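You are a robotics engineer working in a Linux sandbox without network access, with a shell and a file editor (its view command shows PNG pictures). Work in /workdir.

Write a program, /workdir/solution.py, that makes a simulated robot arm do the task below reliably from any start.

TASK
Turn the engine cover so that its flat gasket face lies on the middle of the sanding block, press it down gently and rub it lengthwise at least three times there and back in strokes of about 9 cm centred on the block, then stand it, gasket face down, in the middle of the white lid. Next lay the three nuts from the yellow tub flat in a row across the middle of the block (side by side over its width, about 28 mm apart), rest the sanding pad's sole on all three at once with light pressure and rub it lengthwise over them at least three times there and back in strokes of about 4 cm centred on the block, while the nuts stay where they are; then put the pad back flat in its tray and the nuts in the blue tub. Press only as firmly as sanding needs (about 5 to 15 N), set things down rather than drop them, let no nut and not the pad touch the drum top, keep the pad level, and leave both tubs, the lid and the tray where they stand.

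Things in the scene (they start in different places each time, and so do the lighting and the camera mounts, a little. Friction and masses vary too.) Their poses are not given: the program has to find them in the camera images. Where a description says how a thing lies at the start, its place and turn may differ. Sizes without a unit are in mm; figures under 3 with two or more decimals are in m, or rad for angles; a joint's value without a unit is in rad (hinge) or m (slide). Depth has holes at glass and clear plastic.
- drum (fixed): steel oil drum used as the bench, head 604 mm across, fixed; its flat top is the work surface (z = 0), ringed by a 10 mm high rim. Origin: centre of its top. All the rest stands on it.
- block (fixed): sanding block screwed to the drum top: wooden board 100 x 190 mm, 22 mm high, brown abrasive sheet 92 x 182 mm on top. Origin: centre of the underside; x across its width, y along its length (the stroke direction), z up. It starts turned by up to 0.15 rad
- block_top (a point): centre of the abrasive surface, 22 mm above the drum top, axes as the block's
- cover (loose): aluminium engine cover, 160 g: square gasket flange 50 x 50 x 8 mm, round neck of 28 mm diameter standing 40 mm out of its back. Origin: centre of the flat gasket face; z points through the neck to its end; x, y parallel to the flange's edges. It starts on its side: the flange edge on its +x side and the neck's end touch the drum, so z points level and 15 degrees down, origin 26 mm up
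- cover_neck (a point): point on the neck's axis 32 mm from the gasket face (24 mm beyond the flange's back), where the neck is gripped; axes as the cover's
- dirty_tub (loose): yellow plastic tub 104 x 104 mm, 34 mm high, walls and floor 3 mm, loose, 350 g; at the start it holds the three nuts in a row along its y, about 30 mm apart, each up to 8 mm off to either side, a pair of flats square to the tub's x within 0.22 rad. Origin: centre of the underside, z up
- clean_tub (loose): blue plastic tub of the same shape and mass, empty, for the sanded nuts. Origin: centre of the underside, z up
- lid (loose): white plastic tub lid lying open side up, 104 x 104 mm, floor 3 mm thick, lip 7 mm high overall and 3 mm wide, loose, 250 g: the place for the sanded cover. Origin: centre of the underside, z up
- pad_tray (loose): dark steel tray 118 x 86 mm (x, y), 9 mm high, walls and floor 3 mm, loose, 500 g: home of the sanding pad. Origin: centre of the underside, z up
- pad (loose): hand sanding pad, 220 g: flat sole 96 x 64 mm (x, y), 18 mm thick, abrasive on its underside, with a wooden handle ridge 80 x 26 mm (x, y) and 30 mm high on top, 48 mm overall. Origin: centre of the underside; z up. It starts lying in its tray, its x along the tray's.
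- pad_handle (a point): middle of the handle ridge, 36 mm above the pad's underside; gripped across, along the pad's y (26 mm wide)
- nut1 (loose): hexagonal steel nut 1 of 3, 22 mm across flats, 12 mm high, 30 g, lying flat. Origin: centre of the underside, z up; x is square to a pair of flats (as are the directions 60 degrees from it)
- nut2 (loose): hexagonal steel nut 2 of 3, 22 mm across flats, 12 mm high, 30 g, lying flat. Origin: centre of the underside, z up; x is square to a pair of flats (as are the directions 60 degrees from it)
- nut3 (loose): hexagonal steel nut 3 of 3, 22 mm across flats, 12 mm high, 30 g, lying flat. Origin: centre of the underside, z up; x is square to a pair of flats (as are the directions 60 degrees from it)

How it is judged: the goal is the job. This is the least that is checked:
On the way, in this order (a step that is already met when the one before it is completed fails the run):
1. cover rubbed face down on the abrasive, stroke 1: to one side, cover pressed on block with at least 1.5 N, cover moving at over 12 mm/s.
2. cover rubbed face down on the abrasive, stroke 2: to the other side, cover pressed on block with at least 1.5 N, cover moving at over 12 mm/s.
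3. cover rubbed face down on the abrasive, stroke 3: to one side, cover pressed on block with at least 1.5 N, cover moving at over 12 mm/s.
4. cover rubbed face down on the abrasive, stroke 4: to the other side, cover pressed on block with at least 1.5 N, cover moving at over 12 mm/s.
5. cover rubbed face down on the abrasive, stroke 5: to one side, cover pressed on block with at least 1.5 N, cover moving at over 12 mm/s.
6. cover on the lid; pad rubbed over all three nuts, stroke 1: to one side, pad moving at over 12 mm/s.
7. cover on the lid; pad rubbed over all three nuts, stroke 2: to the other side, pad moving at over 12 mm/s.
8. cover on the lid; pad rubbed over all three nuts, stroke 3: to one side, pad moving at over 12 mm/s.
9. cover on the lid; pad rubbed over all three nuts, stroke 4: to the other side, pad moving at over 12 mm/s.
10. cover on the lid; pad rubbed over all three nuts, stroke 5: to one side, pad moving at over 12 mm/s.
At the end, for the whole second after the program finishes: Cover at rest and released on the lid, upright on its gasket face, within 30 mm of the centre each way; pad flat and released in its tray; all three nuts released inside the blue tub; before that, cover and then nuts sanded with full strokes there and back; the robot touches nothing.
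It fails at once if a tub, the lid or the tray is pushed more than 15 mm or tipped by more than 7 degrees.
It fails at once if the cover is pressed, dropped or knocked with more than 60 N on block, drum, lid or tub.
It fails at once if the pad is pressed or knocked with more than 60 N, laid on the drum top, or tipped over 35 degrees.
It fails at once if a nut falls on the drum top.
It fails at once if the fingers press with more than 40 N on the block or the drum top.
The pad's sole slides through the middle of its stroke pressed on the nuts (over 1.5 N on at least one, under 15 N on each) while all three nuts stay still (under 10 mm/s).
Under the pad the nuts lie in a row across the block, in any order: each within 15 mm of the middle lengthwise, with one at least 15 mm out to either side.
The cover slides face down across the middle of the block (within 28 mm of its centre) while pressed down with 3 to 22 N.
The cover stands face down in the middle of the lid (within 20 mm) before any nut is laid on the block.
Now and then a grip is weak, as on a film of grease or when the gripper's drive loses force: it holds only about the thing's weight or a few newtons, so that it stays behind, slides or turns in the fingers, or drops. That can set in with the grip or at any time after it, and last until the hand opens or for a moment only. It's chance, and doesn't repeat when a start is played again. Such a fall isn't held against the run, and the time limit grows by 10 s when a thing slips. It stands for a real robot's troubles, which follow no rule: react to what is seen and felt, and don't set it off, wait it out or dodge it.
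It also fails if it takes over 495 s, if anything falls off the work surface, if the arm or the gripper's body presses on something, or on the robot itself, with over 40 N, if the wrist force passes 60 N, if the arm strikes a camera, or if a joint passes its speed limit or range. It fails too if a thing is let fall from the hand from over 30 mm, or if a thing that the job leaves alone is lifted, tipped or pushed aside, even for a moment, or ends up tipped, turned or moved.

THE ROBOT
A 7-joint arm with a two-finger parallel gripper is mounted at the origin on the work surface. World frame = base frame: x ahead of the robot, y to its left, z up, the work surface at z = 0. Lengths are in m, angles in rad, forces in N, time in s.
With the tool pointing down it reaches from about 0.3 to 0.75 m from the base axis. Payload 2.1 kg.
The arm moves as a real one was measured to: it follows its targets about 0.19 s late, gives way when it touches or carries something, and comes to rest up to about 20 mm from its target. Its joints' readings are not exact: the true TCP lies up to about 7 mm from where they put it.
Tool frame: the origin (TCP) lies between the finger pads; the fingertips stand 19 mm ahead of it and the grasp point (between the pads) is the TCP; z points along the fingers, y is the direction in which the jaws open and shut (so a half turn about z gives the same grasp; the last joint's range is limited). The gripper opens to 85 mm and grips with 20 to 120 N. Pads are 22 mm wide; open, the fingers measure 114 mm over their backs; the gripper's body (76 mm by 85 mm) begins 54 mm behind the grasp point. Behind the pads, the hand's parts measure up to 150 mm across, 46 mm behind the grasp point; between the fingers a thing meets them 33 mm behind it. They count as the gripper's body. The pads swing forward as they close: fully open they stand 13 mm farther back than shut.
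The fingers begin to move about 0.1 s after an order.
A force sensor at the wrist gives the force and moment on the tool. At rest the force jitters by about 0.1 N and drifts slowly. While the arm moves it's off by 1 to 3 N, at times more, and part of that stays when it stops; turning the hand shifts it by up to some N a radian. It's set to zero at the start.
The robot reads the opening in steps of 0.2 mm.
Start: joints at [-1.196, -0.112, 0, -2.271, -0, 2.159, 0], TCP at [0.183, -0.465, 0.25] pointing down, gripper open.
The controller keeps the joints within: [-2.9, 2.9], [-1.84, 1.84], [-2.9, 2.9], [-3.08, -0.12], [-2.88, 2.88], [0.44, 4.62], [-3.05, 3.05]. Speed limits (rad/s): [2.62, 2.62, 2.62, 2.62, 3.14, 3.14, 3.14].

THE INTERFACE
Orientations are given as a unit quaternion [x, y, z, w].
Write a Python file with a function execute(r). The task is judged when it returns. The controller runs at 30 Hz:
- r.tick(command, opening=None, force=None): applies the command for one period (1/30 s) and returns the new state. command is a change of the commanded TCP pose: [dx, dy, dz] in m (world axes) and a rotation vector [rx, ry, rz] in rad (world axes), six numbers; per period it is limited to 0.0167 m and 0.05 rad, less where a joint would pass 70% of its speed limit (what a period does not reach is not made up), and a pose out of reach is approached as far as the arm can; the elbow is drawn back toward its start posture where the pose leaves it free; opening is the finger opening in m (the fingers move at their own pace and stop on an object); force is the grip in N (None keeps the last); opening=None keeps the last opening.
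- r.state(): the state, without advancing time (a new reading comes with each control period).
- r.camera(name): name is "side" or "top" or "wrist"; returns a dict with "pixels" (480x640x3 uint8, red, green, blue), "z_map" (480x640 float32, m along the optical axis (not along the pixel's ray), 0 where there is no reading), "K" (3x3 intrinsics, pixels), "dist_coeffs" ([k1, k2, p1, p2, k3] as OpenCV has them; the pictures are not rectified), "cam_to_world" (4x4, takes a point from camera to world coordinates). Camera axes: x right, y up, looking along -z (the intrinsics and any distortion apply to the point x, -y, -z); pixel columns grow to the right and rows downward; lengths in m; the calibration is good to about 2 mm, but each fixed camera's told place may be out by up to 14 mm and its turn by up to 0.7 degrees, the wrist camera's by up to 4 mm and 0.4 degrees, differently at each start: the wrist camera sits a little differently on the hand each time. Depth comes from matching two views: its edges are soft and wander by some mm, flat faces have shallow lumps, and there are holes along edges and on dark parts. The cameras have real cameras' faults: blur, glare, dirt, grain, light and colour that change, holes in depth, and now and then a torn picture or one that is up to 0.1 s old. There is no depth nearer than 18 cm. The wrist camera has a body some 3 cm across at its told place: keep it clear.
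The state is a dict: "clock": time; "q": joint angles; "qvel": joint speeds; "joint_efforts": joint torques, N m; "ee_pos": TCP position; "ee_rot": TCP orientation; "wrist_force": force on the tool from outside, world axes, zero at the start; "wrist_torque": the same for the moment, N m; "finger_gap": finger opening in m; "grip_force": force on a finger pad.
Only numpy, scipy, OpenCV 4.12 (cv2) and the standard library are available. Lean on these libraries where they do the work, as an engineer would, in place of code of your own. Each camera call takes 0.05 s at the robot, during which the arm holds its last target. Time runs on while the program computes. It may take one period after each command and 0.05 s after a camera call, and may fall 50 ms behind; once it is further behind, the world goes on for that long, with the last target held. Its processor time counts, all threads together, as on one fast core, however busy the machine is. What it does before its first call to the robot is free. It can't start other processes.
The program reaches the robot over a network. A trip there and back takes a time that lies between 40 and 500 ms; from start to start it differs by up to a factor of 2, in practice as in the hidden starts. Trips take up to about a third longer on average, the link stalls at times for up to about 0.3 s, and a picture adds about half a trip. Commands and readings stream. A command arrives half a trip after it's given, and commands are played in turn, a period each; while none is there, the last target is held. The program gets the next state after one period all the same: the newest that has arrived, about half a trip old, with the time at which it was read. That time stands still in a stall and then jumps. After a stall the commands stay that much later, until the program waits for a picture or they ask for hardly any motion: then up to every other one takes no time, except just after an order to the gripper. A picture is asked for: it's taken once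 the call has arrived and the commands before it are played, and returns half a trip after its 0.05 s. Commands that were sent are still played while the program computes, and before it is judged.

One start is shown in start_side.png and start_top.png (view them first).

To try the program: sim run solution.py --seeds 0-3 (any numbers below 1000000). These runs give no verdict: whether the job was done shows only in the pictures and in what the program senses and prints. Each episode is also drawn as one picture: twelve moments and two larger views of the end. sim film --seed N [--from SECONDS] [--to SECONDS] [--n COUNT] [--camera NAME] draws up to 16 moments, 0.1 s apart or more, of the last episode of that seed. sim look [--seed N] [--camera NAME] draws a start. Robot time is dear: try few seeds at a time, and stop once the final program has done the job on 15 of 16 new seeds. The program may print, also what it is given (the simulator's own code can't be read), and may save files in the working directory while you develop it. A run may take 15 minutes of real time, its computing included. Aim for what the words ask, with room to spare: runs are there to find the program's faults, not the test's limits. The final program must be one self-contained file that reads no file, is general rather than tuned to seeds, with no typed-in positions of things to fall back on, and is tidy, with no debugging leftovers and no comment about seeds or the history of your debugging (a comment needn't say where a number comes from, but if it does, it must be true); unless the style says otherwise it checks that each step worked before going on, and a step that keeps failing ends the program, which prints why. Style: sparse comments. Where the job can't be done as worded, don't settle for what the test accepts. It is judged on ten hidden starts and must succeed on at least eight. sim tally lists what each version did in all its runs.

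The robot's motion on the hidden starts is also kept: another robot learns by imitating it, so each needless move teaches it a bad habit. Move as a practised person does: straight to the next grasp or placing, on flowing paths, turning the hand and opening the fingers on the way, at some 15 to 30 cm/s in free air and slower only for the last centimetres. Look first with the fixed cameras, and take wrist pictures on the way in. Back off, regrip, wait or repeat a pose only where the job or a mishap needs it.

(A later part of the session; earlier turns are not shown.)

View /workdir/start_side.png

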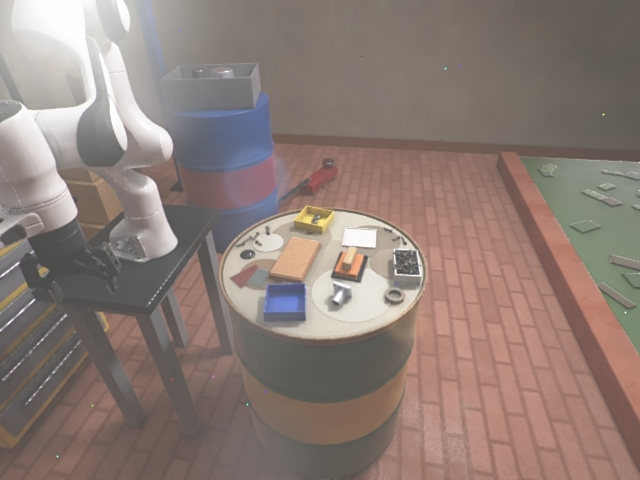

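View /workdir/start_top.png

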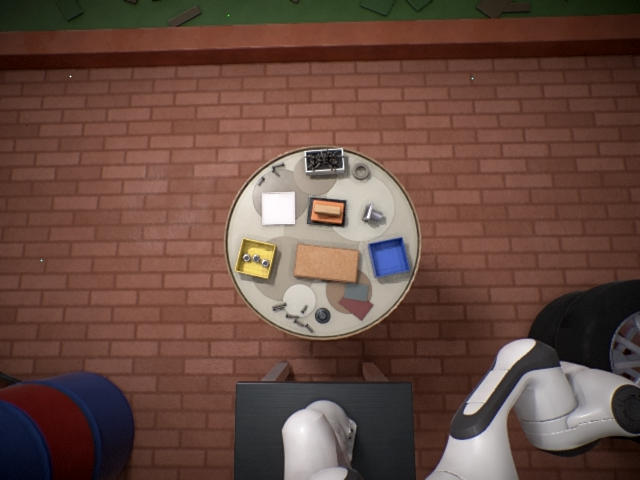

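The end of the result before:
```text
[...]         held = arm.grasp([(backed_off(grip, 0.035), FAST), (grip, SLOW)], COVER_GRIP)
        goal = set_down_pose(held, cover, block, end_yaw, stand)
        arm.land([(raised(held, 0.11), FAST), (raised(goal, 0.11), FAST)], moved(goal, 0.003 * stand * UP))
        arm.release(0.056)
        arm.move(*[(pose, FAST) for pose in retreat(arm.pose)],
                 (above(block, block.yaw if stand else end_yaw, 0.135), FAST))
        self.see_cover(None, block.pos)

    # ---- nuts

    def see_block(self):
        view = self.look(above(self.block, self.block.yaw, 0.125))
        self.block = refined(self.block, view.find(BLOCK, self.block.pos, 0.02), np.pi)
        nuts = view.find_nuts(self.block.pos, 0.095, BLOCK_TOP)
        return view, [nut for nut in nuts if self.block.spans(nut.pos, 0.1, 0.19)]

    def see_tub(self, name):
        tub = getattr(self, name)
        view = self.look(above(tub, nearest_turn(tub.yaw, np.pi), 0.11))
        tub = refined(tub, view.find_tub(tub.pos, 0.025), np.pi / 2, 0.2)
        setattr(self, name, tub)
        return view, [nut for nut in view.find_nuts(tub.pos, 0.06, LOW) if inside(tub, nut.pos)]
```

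```bash
cd /workdir && cat >> solution.py <<'EOF'
    else:
        print("Done.")
EOF
tail -8 solution.py; sim run solution.py --seeds 100-103; sim tally | tail -1
```

```text

def execute(r):
    try:
        Job(r).run()
    except Failure as failure:
        print(f"Stopped: {failure}")
    else:
        print("Done.")
seed 100: ran (120.82 s, 2.57 s of it while the program computed)
  peaks (forces smoothed over 0.04 s; joint_speed as a share of its limit): {'wrist_N': 13.49, 'joint_speed': 0.49}
  printed:
    Done.
seed 101: ran (135.69 s, 2.88 s of it while the program computed)
  peaks (forces smoothed over 0.04 s; joint_speed as a share of its limit): {'wrist_N': 13.01, 'joint_speed': 0.5}
  printed:
    25 s, sanding the cover: it slipped out of the fingers
    Done.
seed 102: ran (120.11 s, 2.33 s of it while the program computed)
  peaks (forces smoothed over 0.04 s; joint_speed as a share of its limit): {'wrist_N': 13.08, 'joint_speed': 0.52}
  printed:
    106 s, putting the nuts away: it slipped out of the fingers
    Done.
seed 103: ran (117.5 s, 2.13 s of it while the program computed)
  peaks (forces smoothed over 0.04 s; joint_speed as a share of its limit): {'wrist_N': 11.54, 'joint_speed': 0.49}
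  printed:
    Done.
seed 100 drawn, picture: /workdir/pics/film_40_100.png
seed 101 drawn, picture: /workdir/pics/film_40_101.png
seed 102 drawn, picture: /workdir/pics/film_40_102.png
seed 103 drawn, picture: /workdir/pics/film_40_103.png
4 run
version 14, solution.py as it stands: 4 runs, on seeds 100-103; peak wrist force 14 N, highest fall 0 mm, largest shift of a thing to be left alone 0 mm
```

View /workdir/pics/film_40_100.png

View /workdir/pics/film_40_102.png

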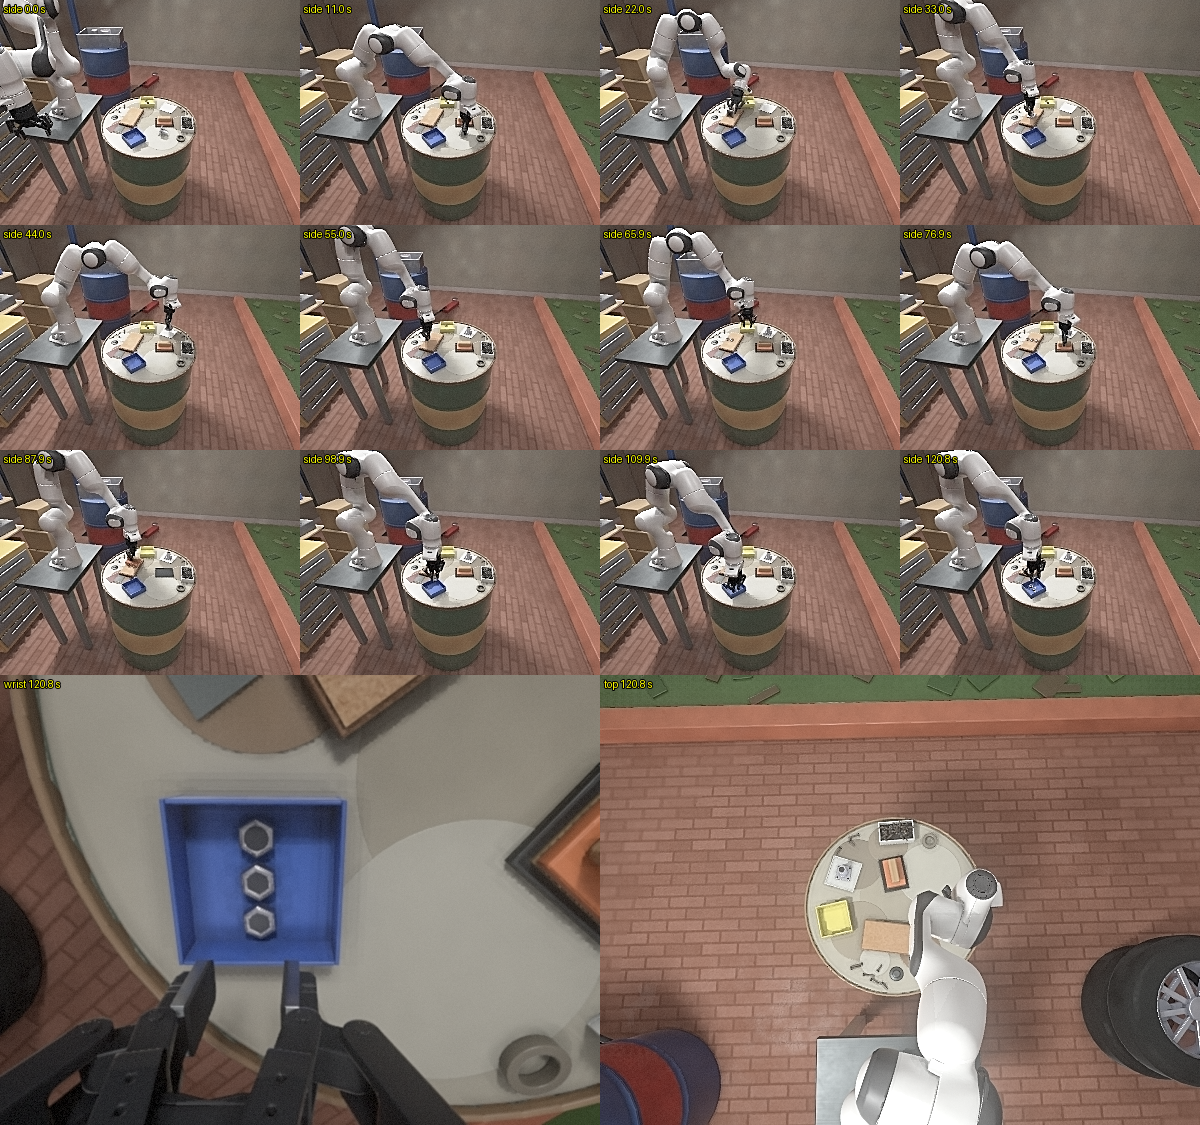

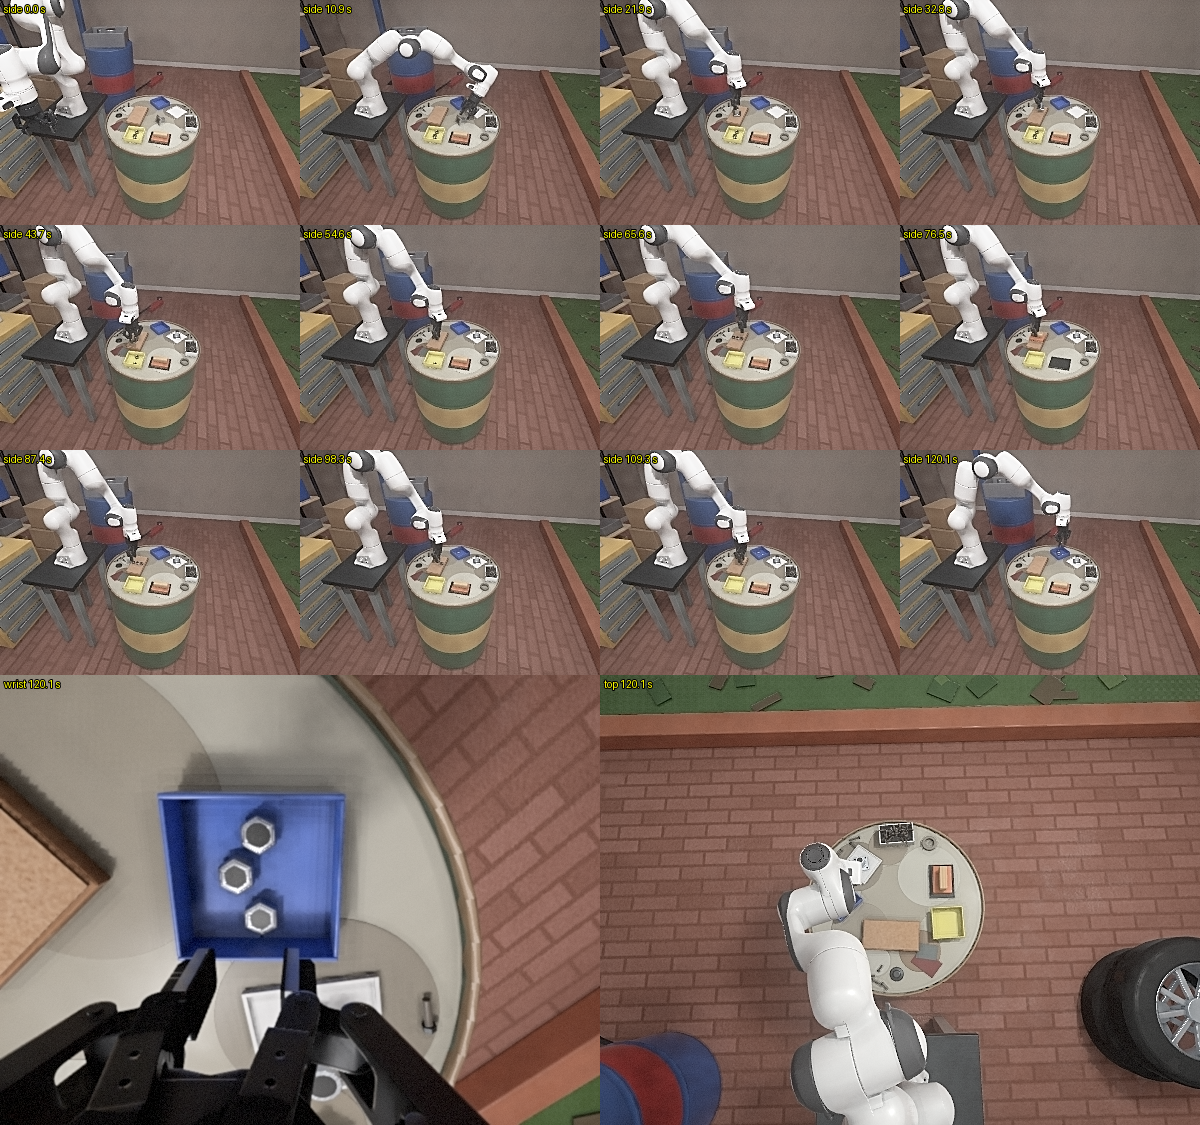

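```bash
cd /workdir && sim run solution.py --seeds 104-107; sim tally | tail -1
```

```text
seed 104: ran (130.77 s, 2.37 s of it while the program computed)
  peaks (forces smoothed over 0.04 s; joint_speed as a share of its limit): {'wrist_N': 14.31, 'joint_speed': 0.49}
  printed:
    Done.
seed 105: ran (126.81 s, 2.4 s of it while the program computed)
  peaks (forces smoothed over 0.04 s; joint_speed as a share of its limit): {'wrist_N': 14.0, 'joint_speed': 0.5}
  printed:
    Done.
seed 106: ran (113.87 s, 2.21 s of it while the program computed)
  peaks (forces smoothed over 0.04 s; joint_speed as a share of its limit): {'wrist_N': 14.04, 'joint_speed': 0.59}
  printed:
    Done.
seed 107: ran (126.27 s, 2.38 s of it while the program computed)
  peaks (forces smoothed over 0.04 s; joint_speed as a share of its limit): {'wrist_N': 12.76, 'joint_speed': 0.49}
  printed:
    Done.
seed 104 drawn, picture: /workdir/pics/film_44_104.png
seed 105 drawn, picture: /workdir/pics/film_44_105.png
seed 106 drawn, picture: /workdir/pics/film_44_106.png
seed 107 drawn, picture: /workdir/pics/film_44_107.png
4 run
version 14, solution.py as it stands: 8 runs, on seeds 100-107; peak wrist force 14 N, highest fall 0 mm, largest shift of a thing to be left alone 0 mm
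```

```bash
cd /workdir && cat > ends.py <<'EOF'
import cv2,sys,glob,numpy as np
ims=[]
for s in sys.argv[1:]:
    f=sorted(glob.glob(f'pics/film_*_{s}.png'),key=lambda f:int(f.split('_')[1]))[-1];i=cv2.imread(f)
    a=cv2.resize(i[675:1125,0:600],(480,360));b=cv2.resize(i[790:1030,780:1020],(360,360),interpolation=cv2.INTER_CUBIC);c=cv2.resize(i[520:640,980:1120],(420,360),interpolation=cv2.INTER_CUBIC)
    r=np.hstack([a,b,c]);cv2.putText(r,s,(400,30),0,1,(0,255,255),2);ims.append(r)
cv2.imwrite('m.png',np.vstack(ims))
EOF
python3 ends.py 101 103 104 105 106 107
```

View /workdir/m.png

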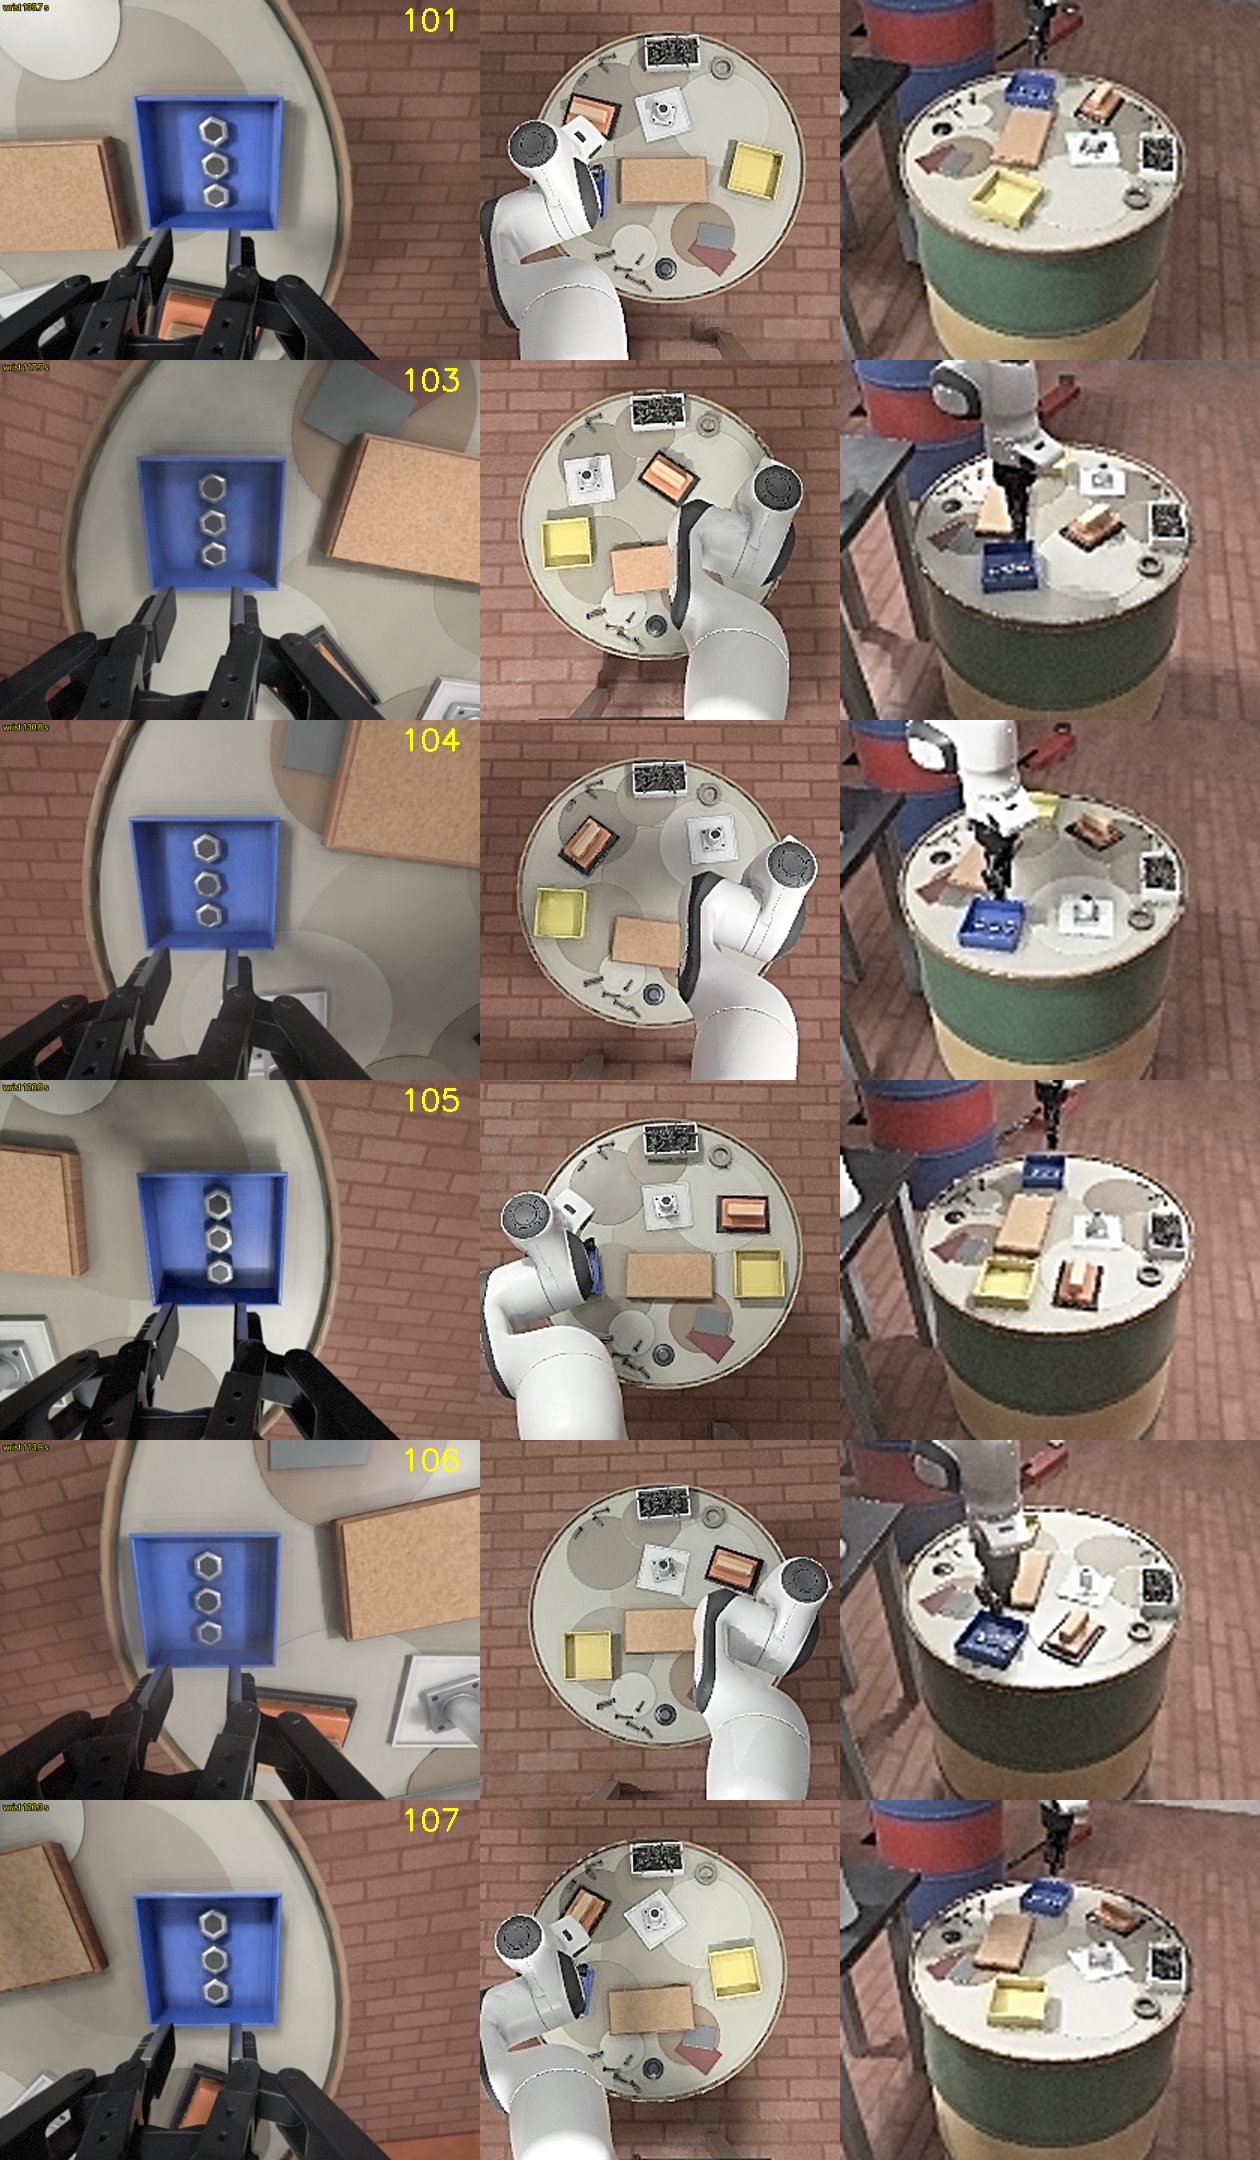

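```bash
cd /workdir && sim run solution.py --seeds 108-111; sim tally | tail -1
```

```text
seed 108: ran (113.97 s, 2.13 s of it while the program computed)
  peaks (forces smoothed over 0.04 s; joint_speed as a share of its limit): {'wrist_N': 12.7, 'joint_speed': 0.55}
  printed:
    Done.
seed 109: ran (127.44 s, 2.49 s of it while the program computed)
  peaks (forces smoothed over 0.04 s; joint_speed as a share of its limit): {'wrist_N': 11.04, 'joint_speed': 0.5}
  printed:
    Done.
seed 110: ran (104.15 s, 2.33 s of it while the program computed)
  peaks (forces smoothed over 0.04 s; joint_speed as a share of its limit): {'wrist_N': 11.6, 'joint_speed': 0.53}
  printed:
    Done.
seed 111: ran (126.67 s, 2.64 s of it while the program computed)
  peaks (forces smoothed over 0.04 s; joint_speed as a share of its limit): {'wrist_N': 13.5, 'joint_speed': 0.56}
  printed:
    110 s, putting the nuts away: it slipped out of the fingers
    Done.
seed 108 drawn, picture: /workdir/pics/film_48_108.png
seed 109 drawn, picture: /workdir/pics/film_48_109.png
seed 110 drawn, picture: /workdir/pics/film_48_110.png
seed 111 drawn, picture: /workdir/pics/film_48_111.png
4 run
version 14, solution.py as it stands: 12 runs, on seeds 100-111; peak wrist force 14 N, highest fall 0 mm, largest shift of a thing to be left alone 0 mm
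```

```bash
cd /workdir && sim run solution.py --seeds 112-115; sim tally | tail -1; python3 ends.py 108 109 110 111; cp m.png m2.png; python3 ends.py 112 113 114 115; python3 -c "
import cv2,numpy as np
cv2.imwrite('m.png',cv2.resize(np.hstack([cv2.imread('m2.png'),cv2.imread('m.png')]),None,fx=.8,fy=.8))"
```

View /workdir/m.png

```text
seed 112: ran (123.02 s, 2.4 s of it while the program computed)
  peaks (forces smoothed over 0.04 s; joint_speed as a share of its limit): {'wrist_N': 13.09, 'joint_speed': 0.56}
  printed:
    99 s, putting the nuts away: it slipped out of the fingers
    Done.
seed 113: ran (117.02 s, 2.02 s of it while the program computed)
  peaks (forces smoothed over 0.04 s; joint_speed as a share of its limit): {'wrist_N': 14.15, 'joint_speed': 0.5}
  printed:
    Done.
seed 114: ran (136.27 s, 2.62 s of it while the program computed)
  peaks (forces smoothed over 0.04 s; joint_speed as a share of its limit): {'wrist_N': 13.12, 'joint_speed': 0.5}
  printed:
    24 s, sanding the cover: it slipped out of the fingers
    Done.
seed 115: ran (107.05 s, 2.02 s of it while the program computed)
  peaks (forces smoothed over 0.04 s; joint_speed as a share of its limit): {'wrist_N': 12.02, 'joint_speed': 0.48}
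  printed:
    Done.
seed 112 drawn, picture: /workdir/pics/film_52_112.png
seed 113 drawn, picture: /workdir/pics/film_52_113.png
seed 114 drawn, picture: /workdir/pics/film_52_114.png
seed 115 drawn, picture: /workdir/pics/film_52_115.png
4 run
version 14, solution.py as it stands: 16 runs, on seeds 100-115; peak wrist force 14 N, highest fall 0 mm, largest shift of a thing to be left alone 0 mm
```

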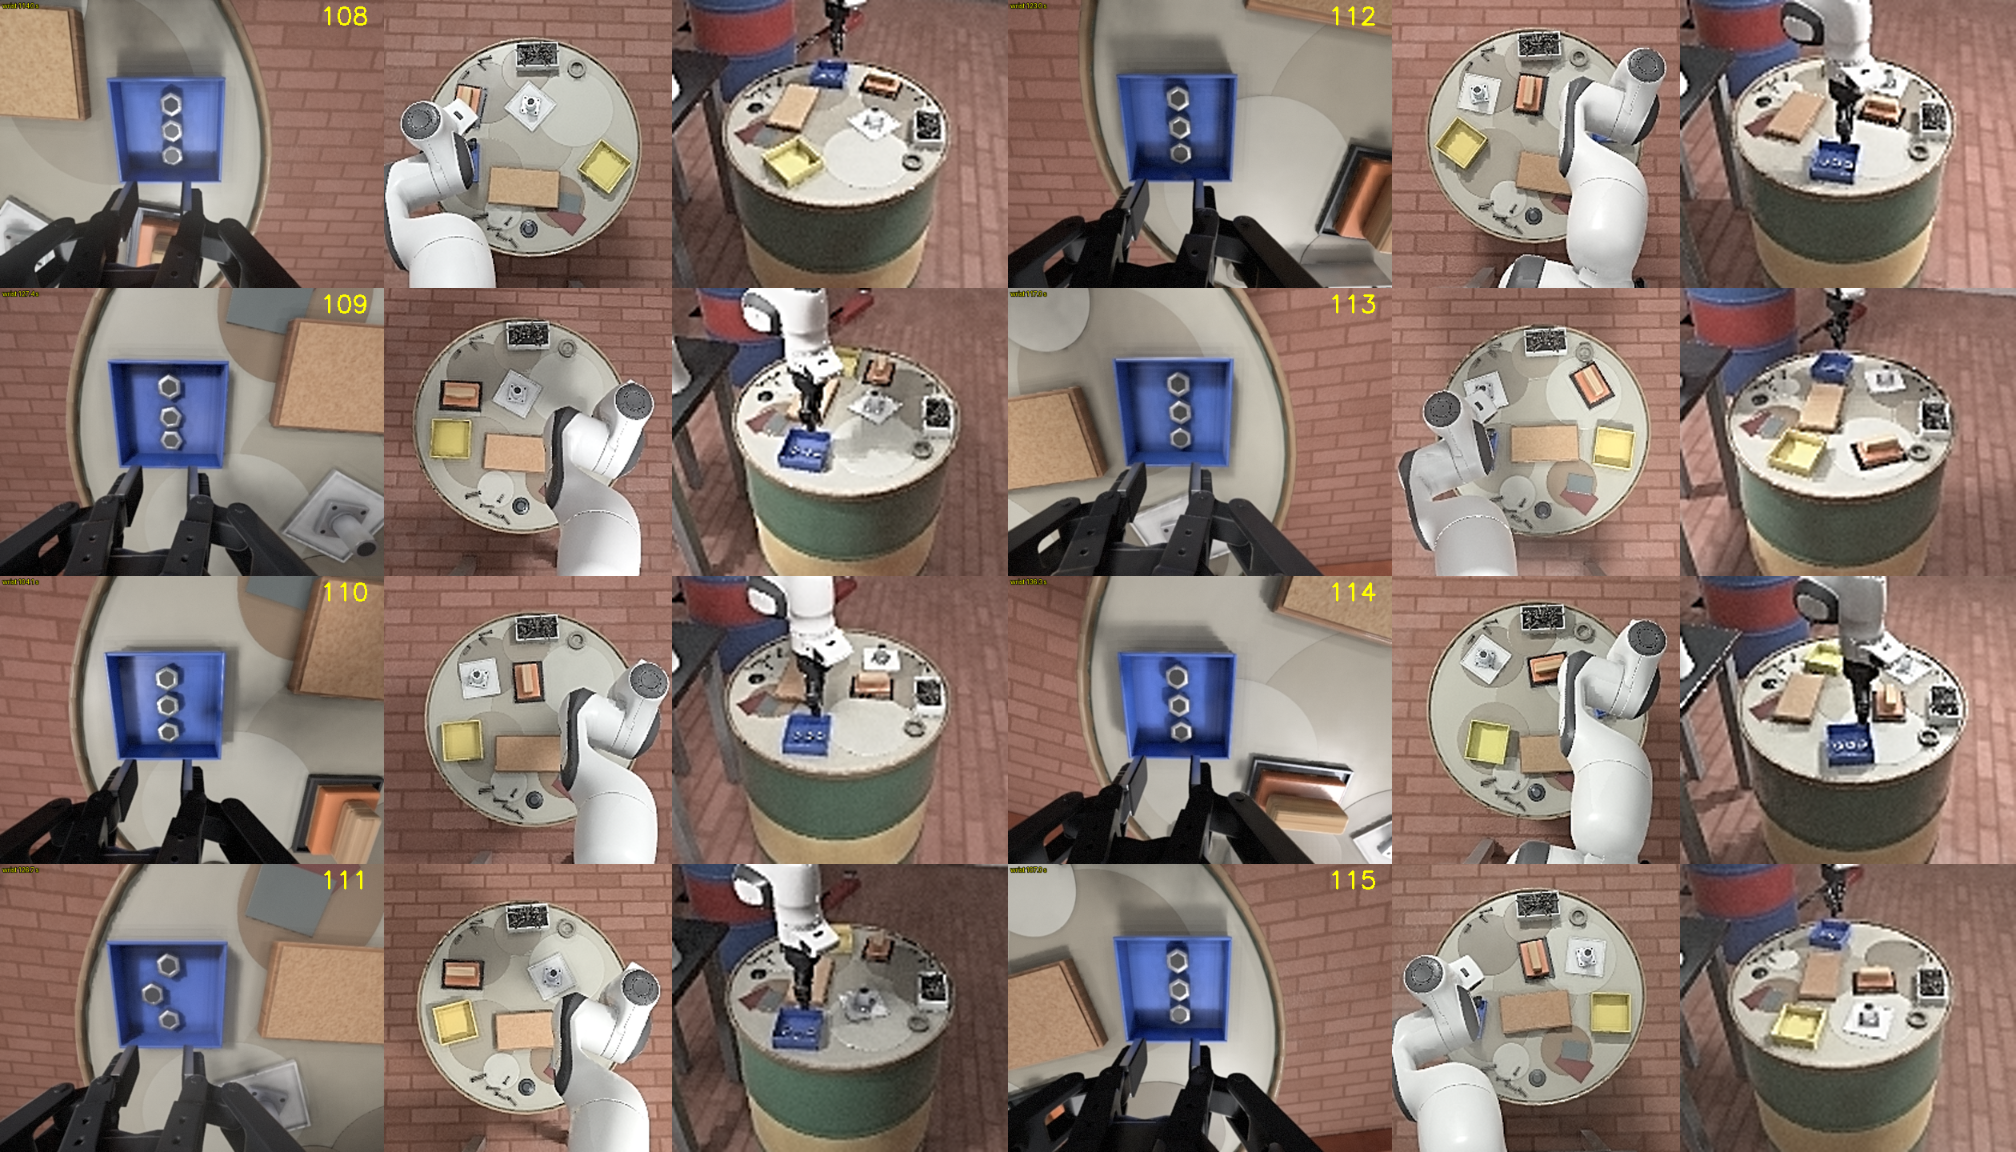

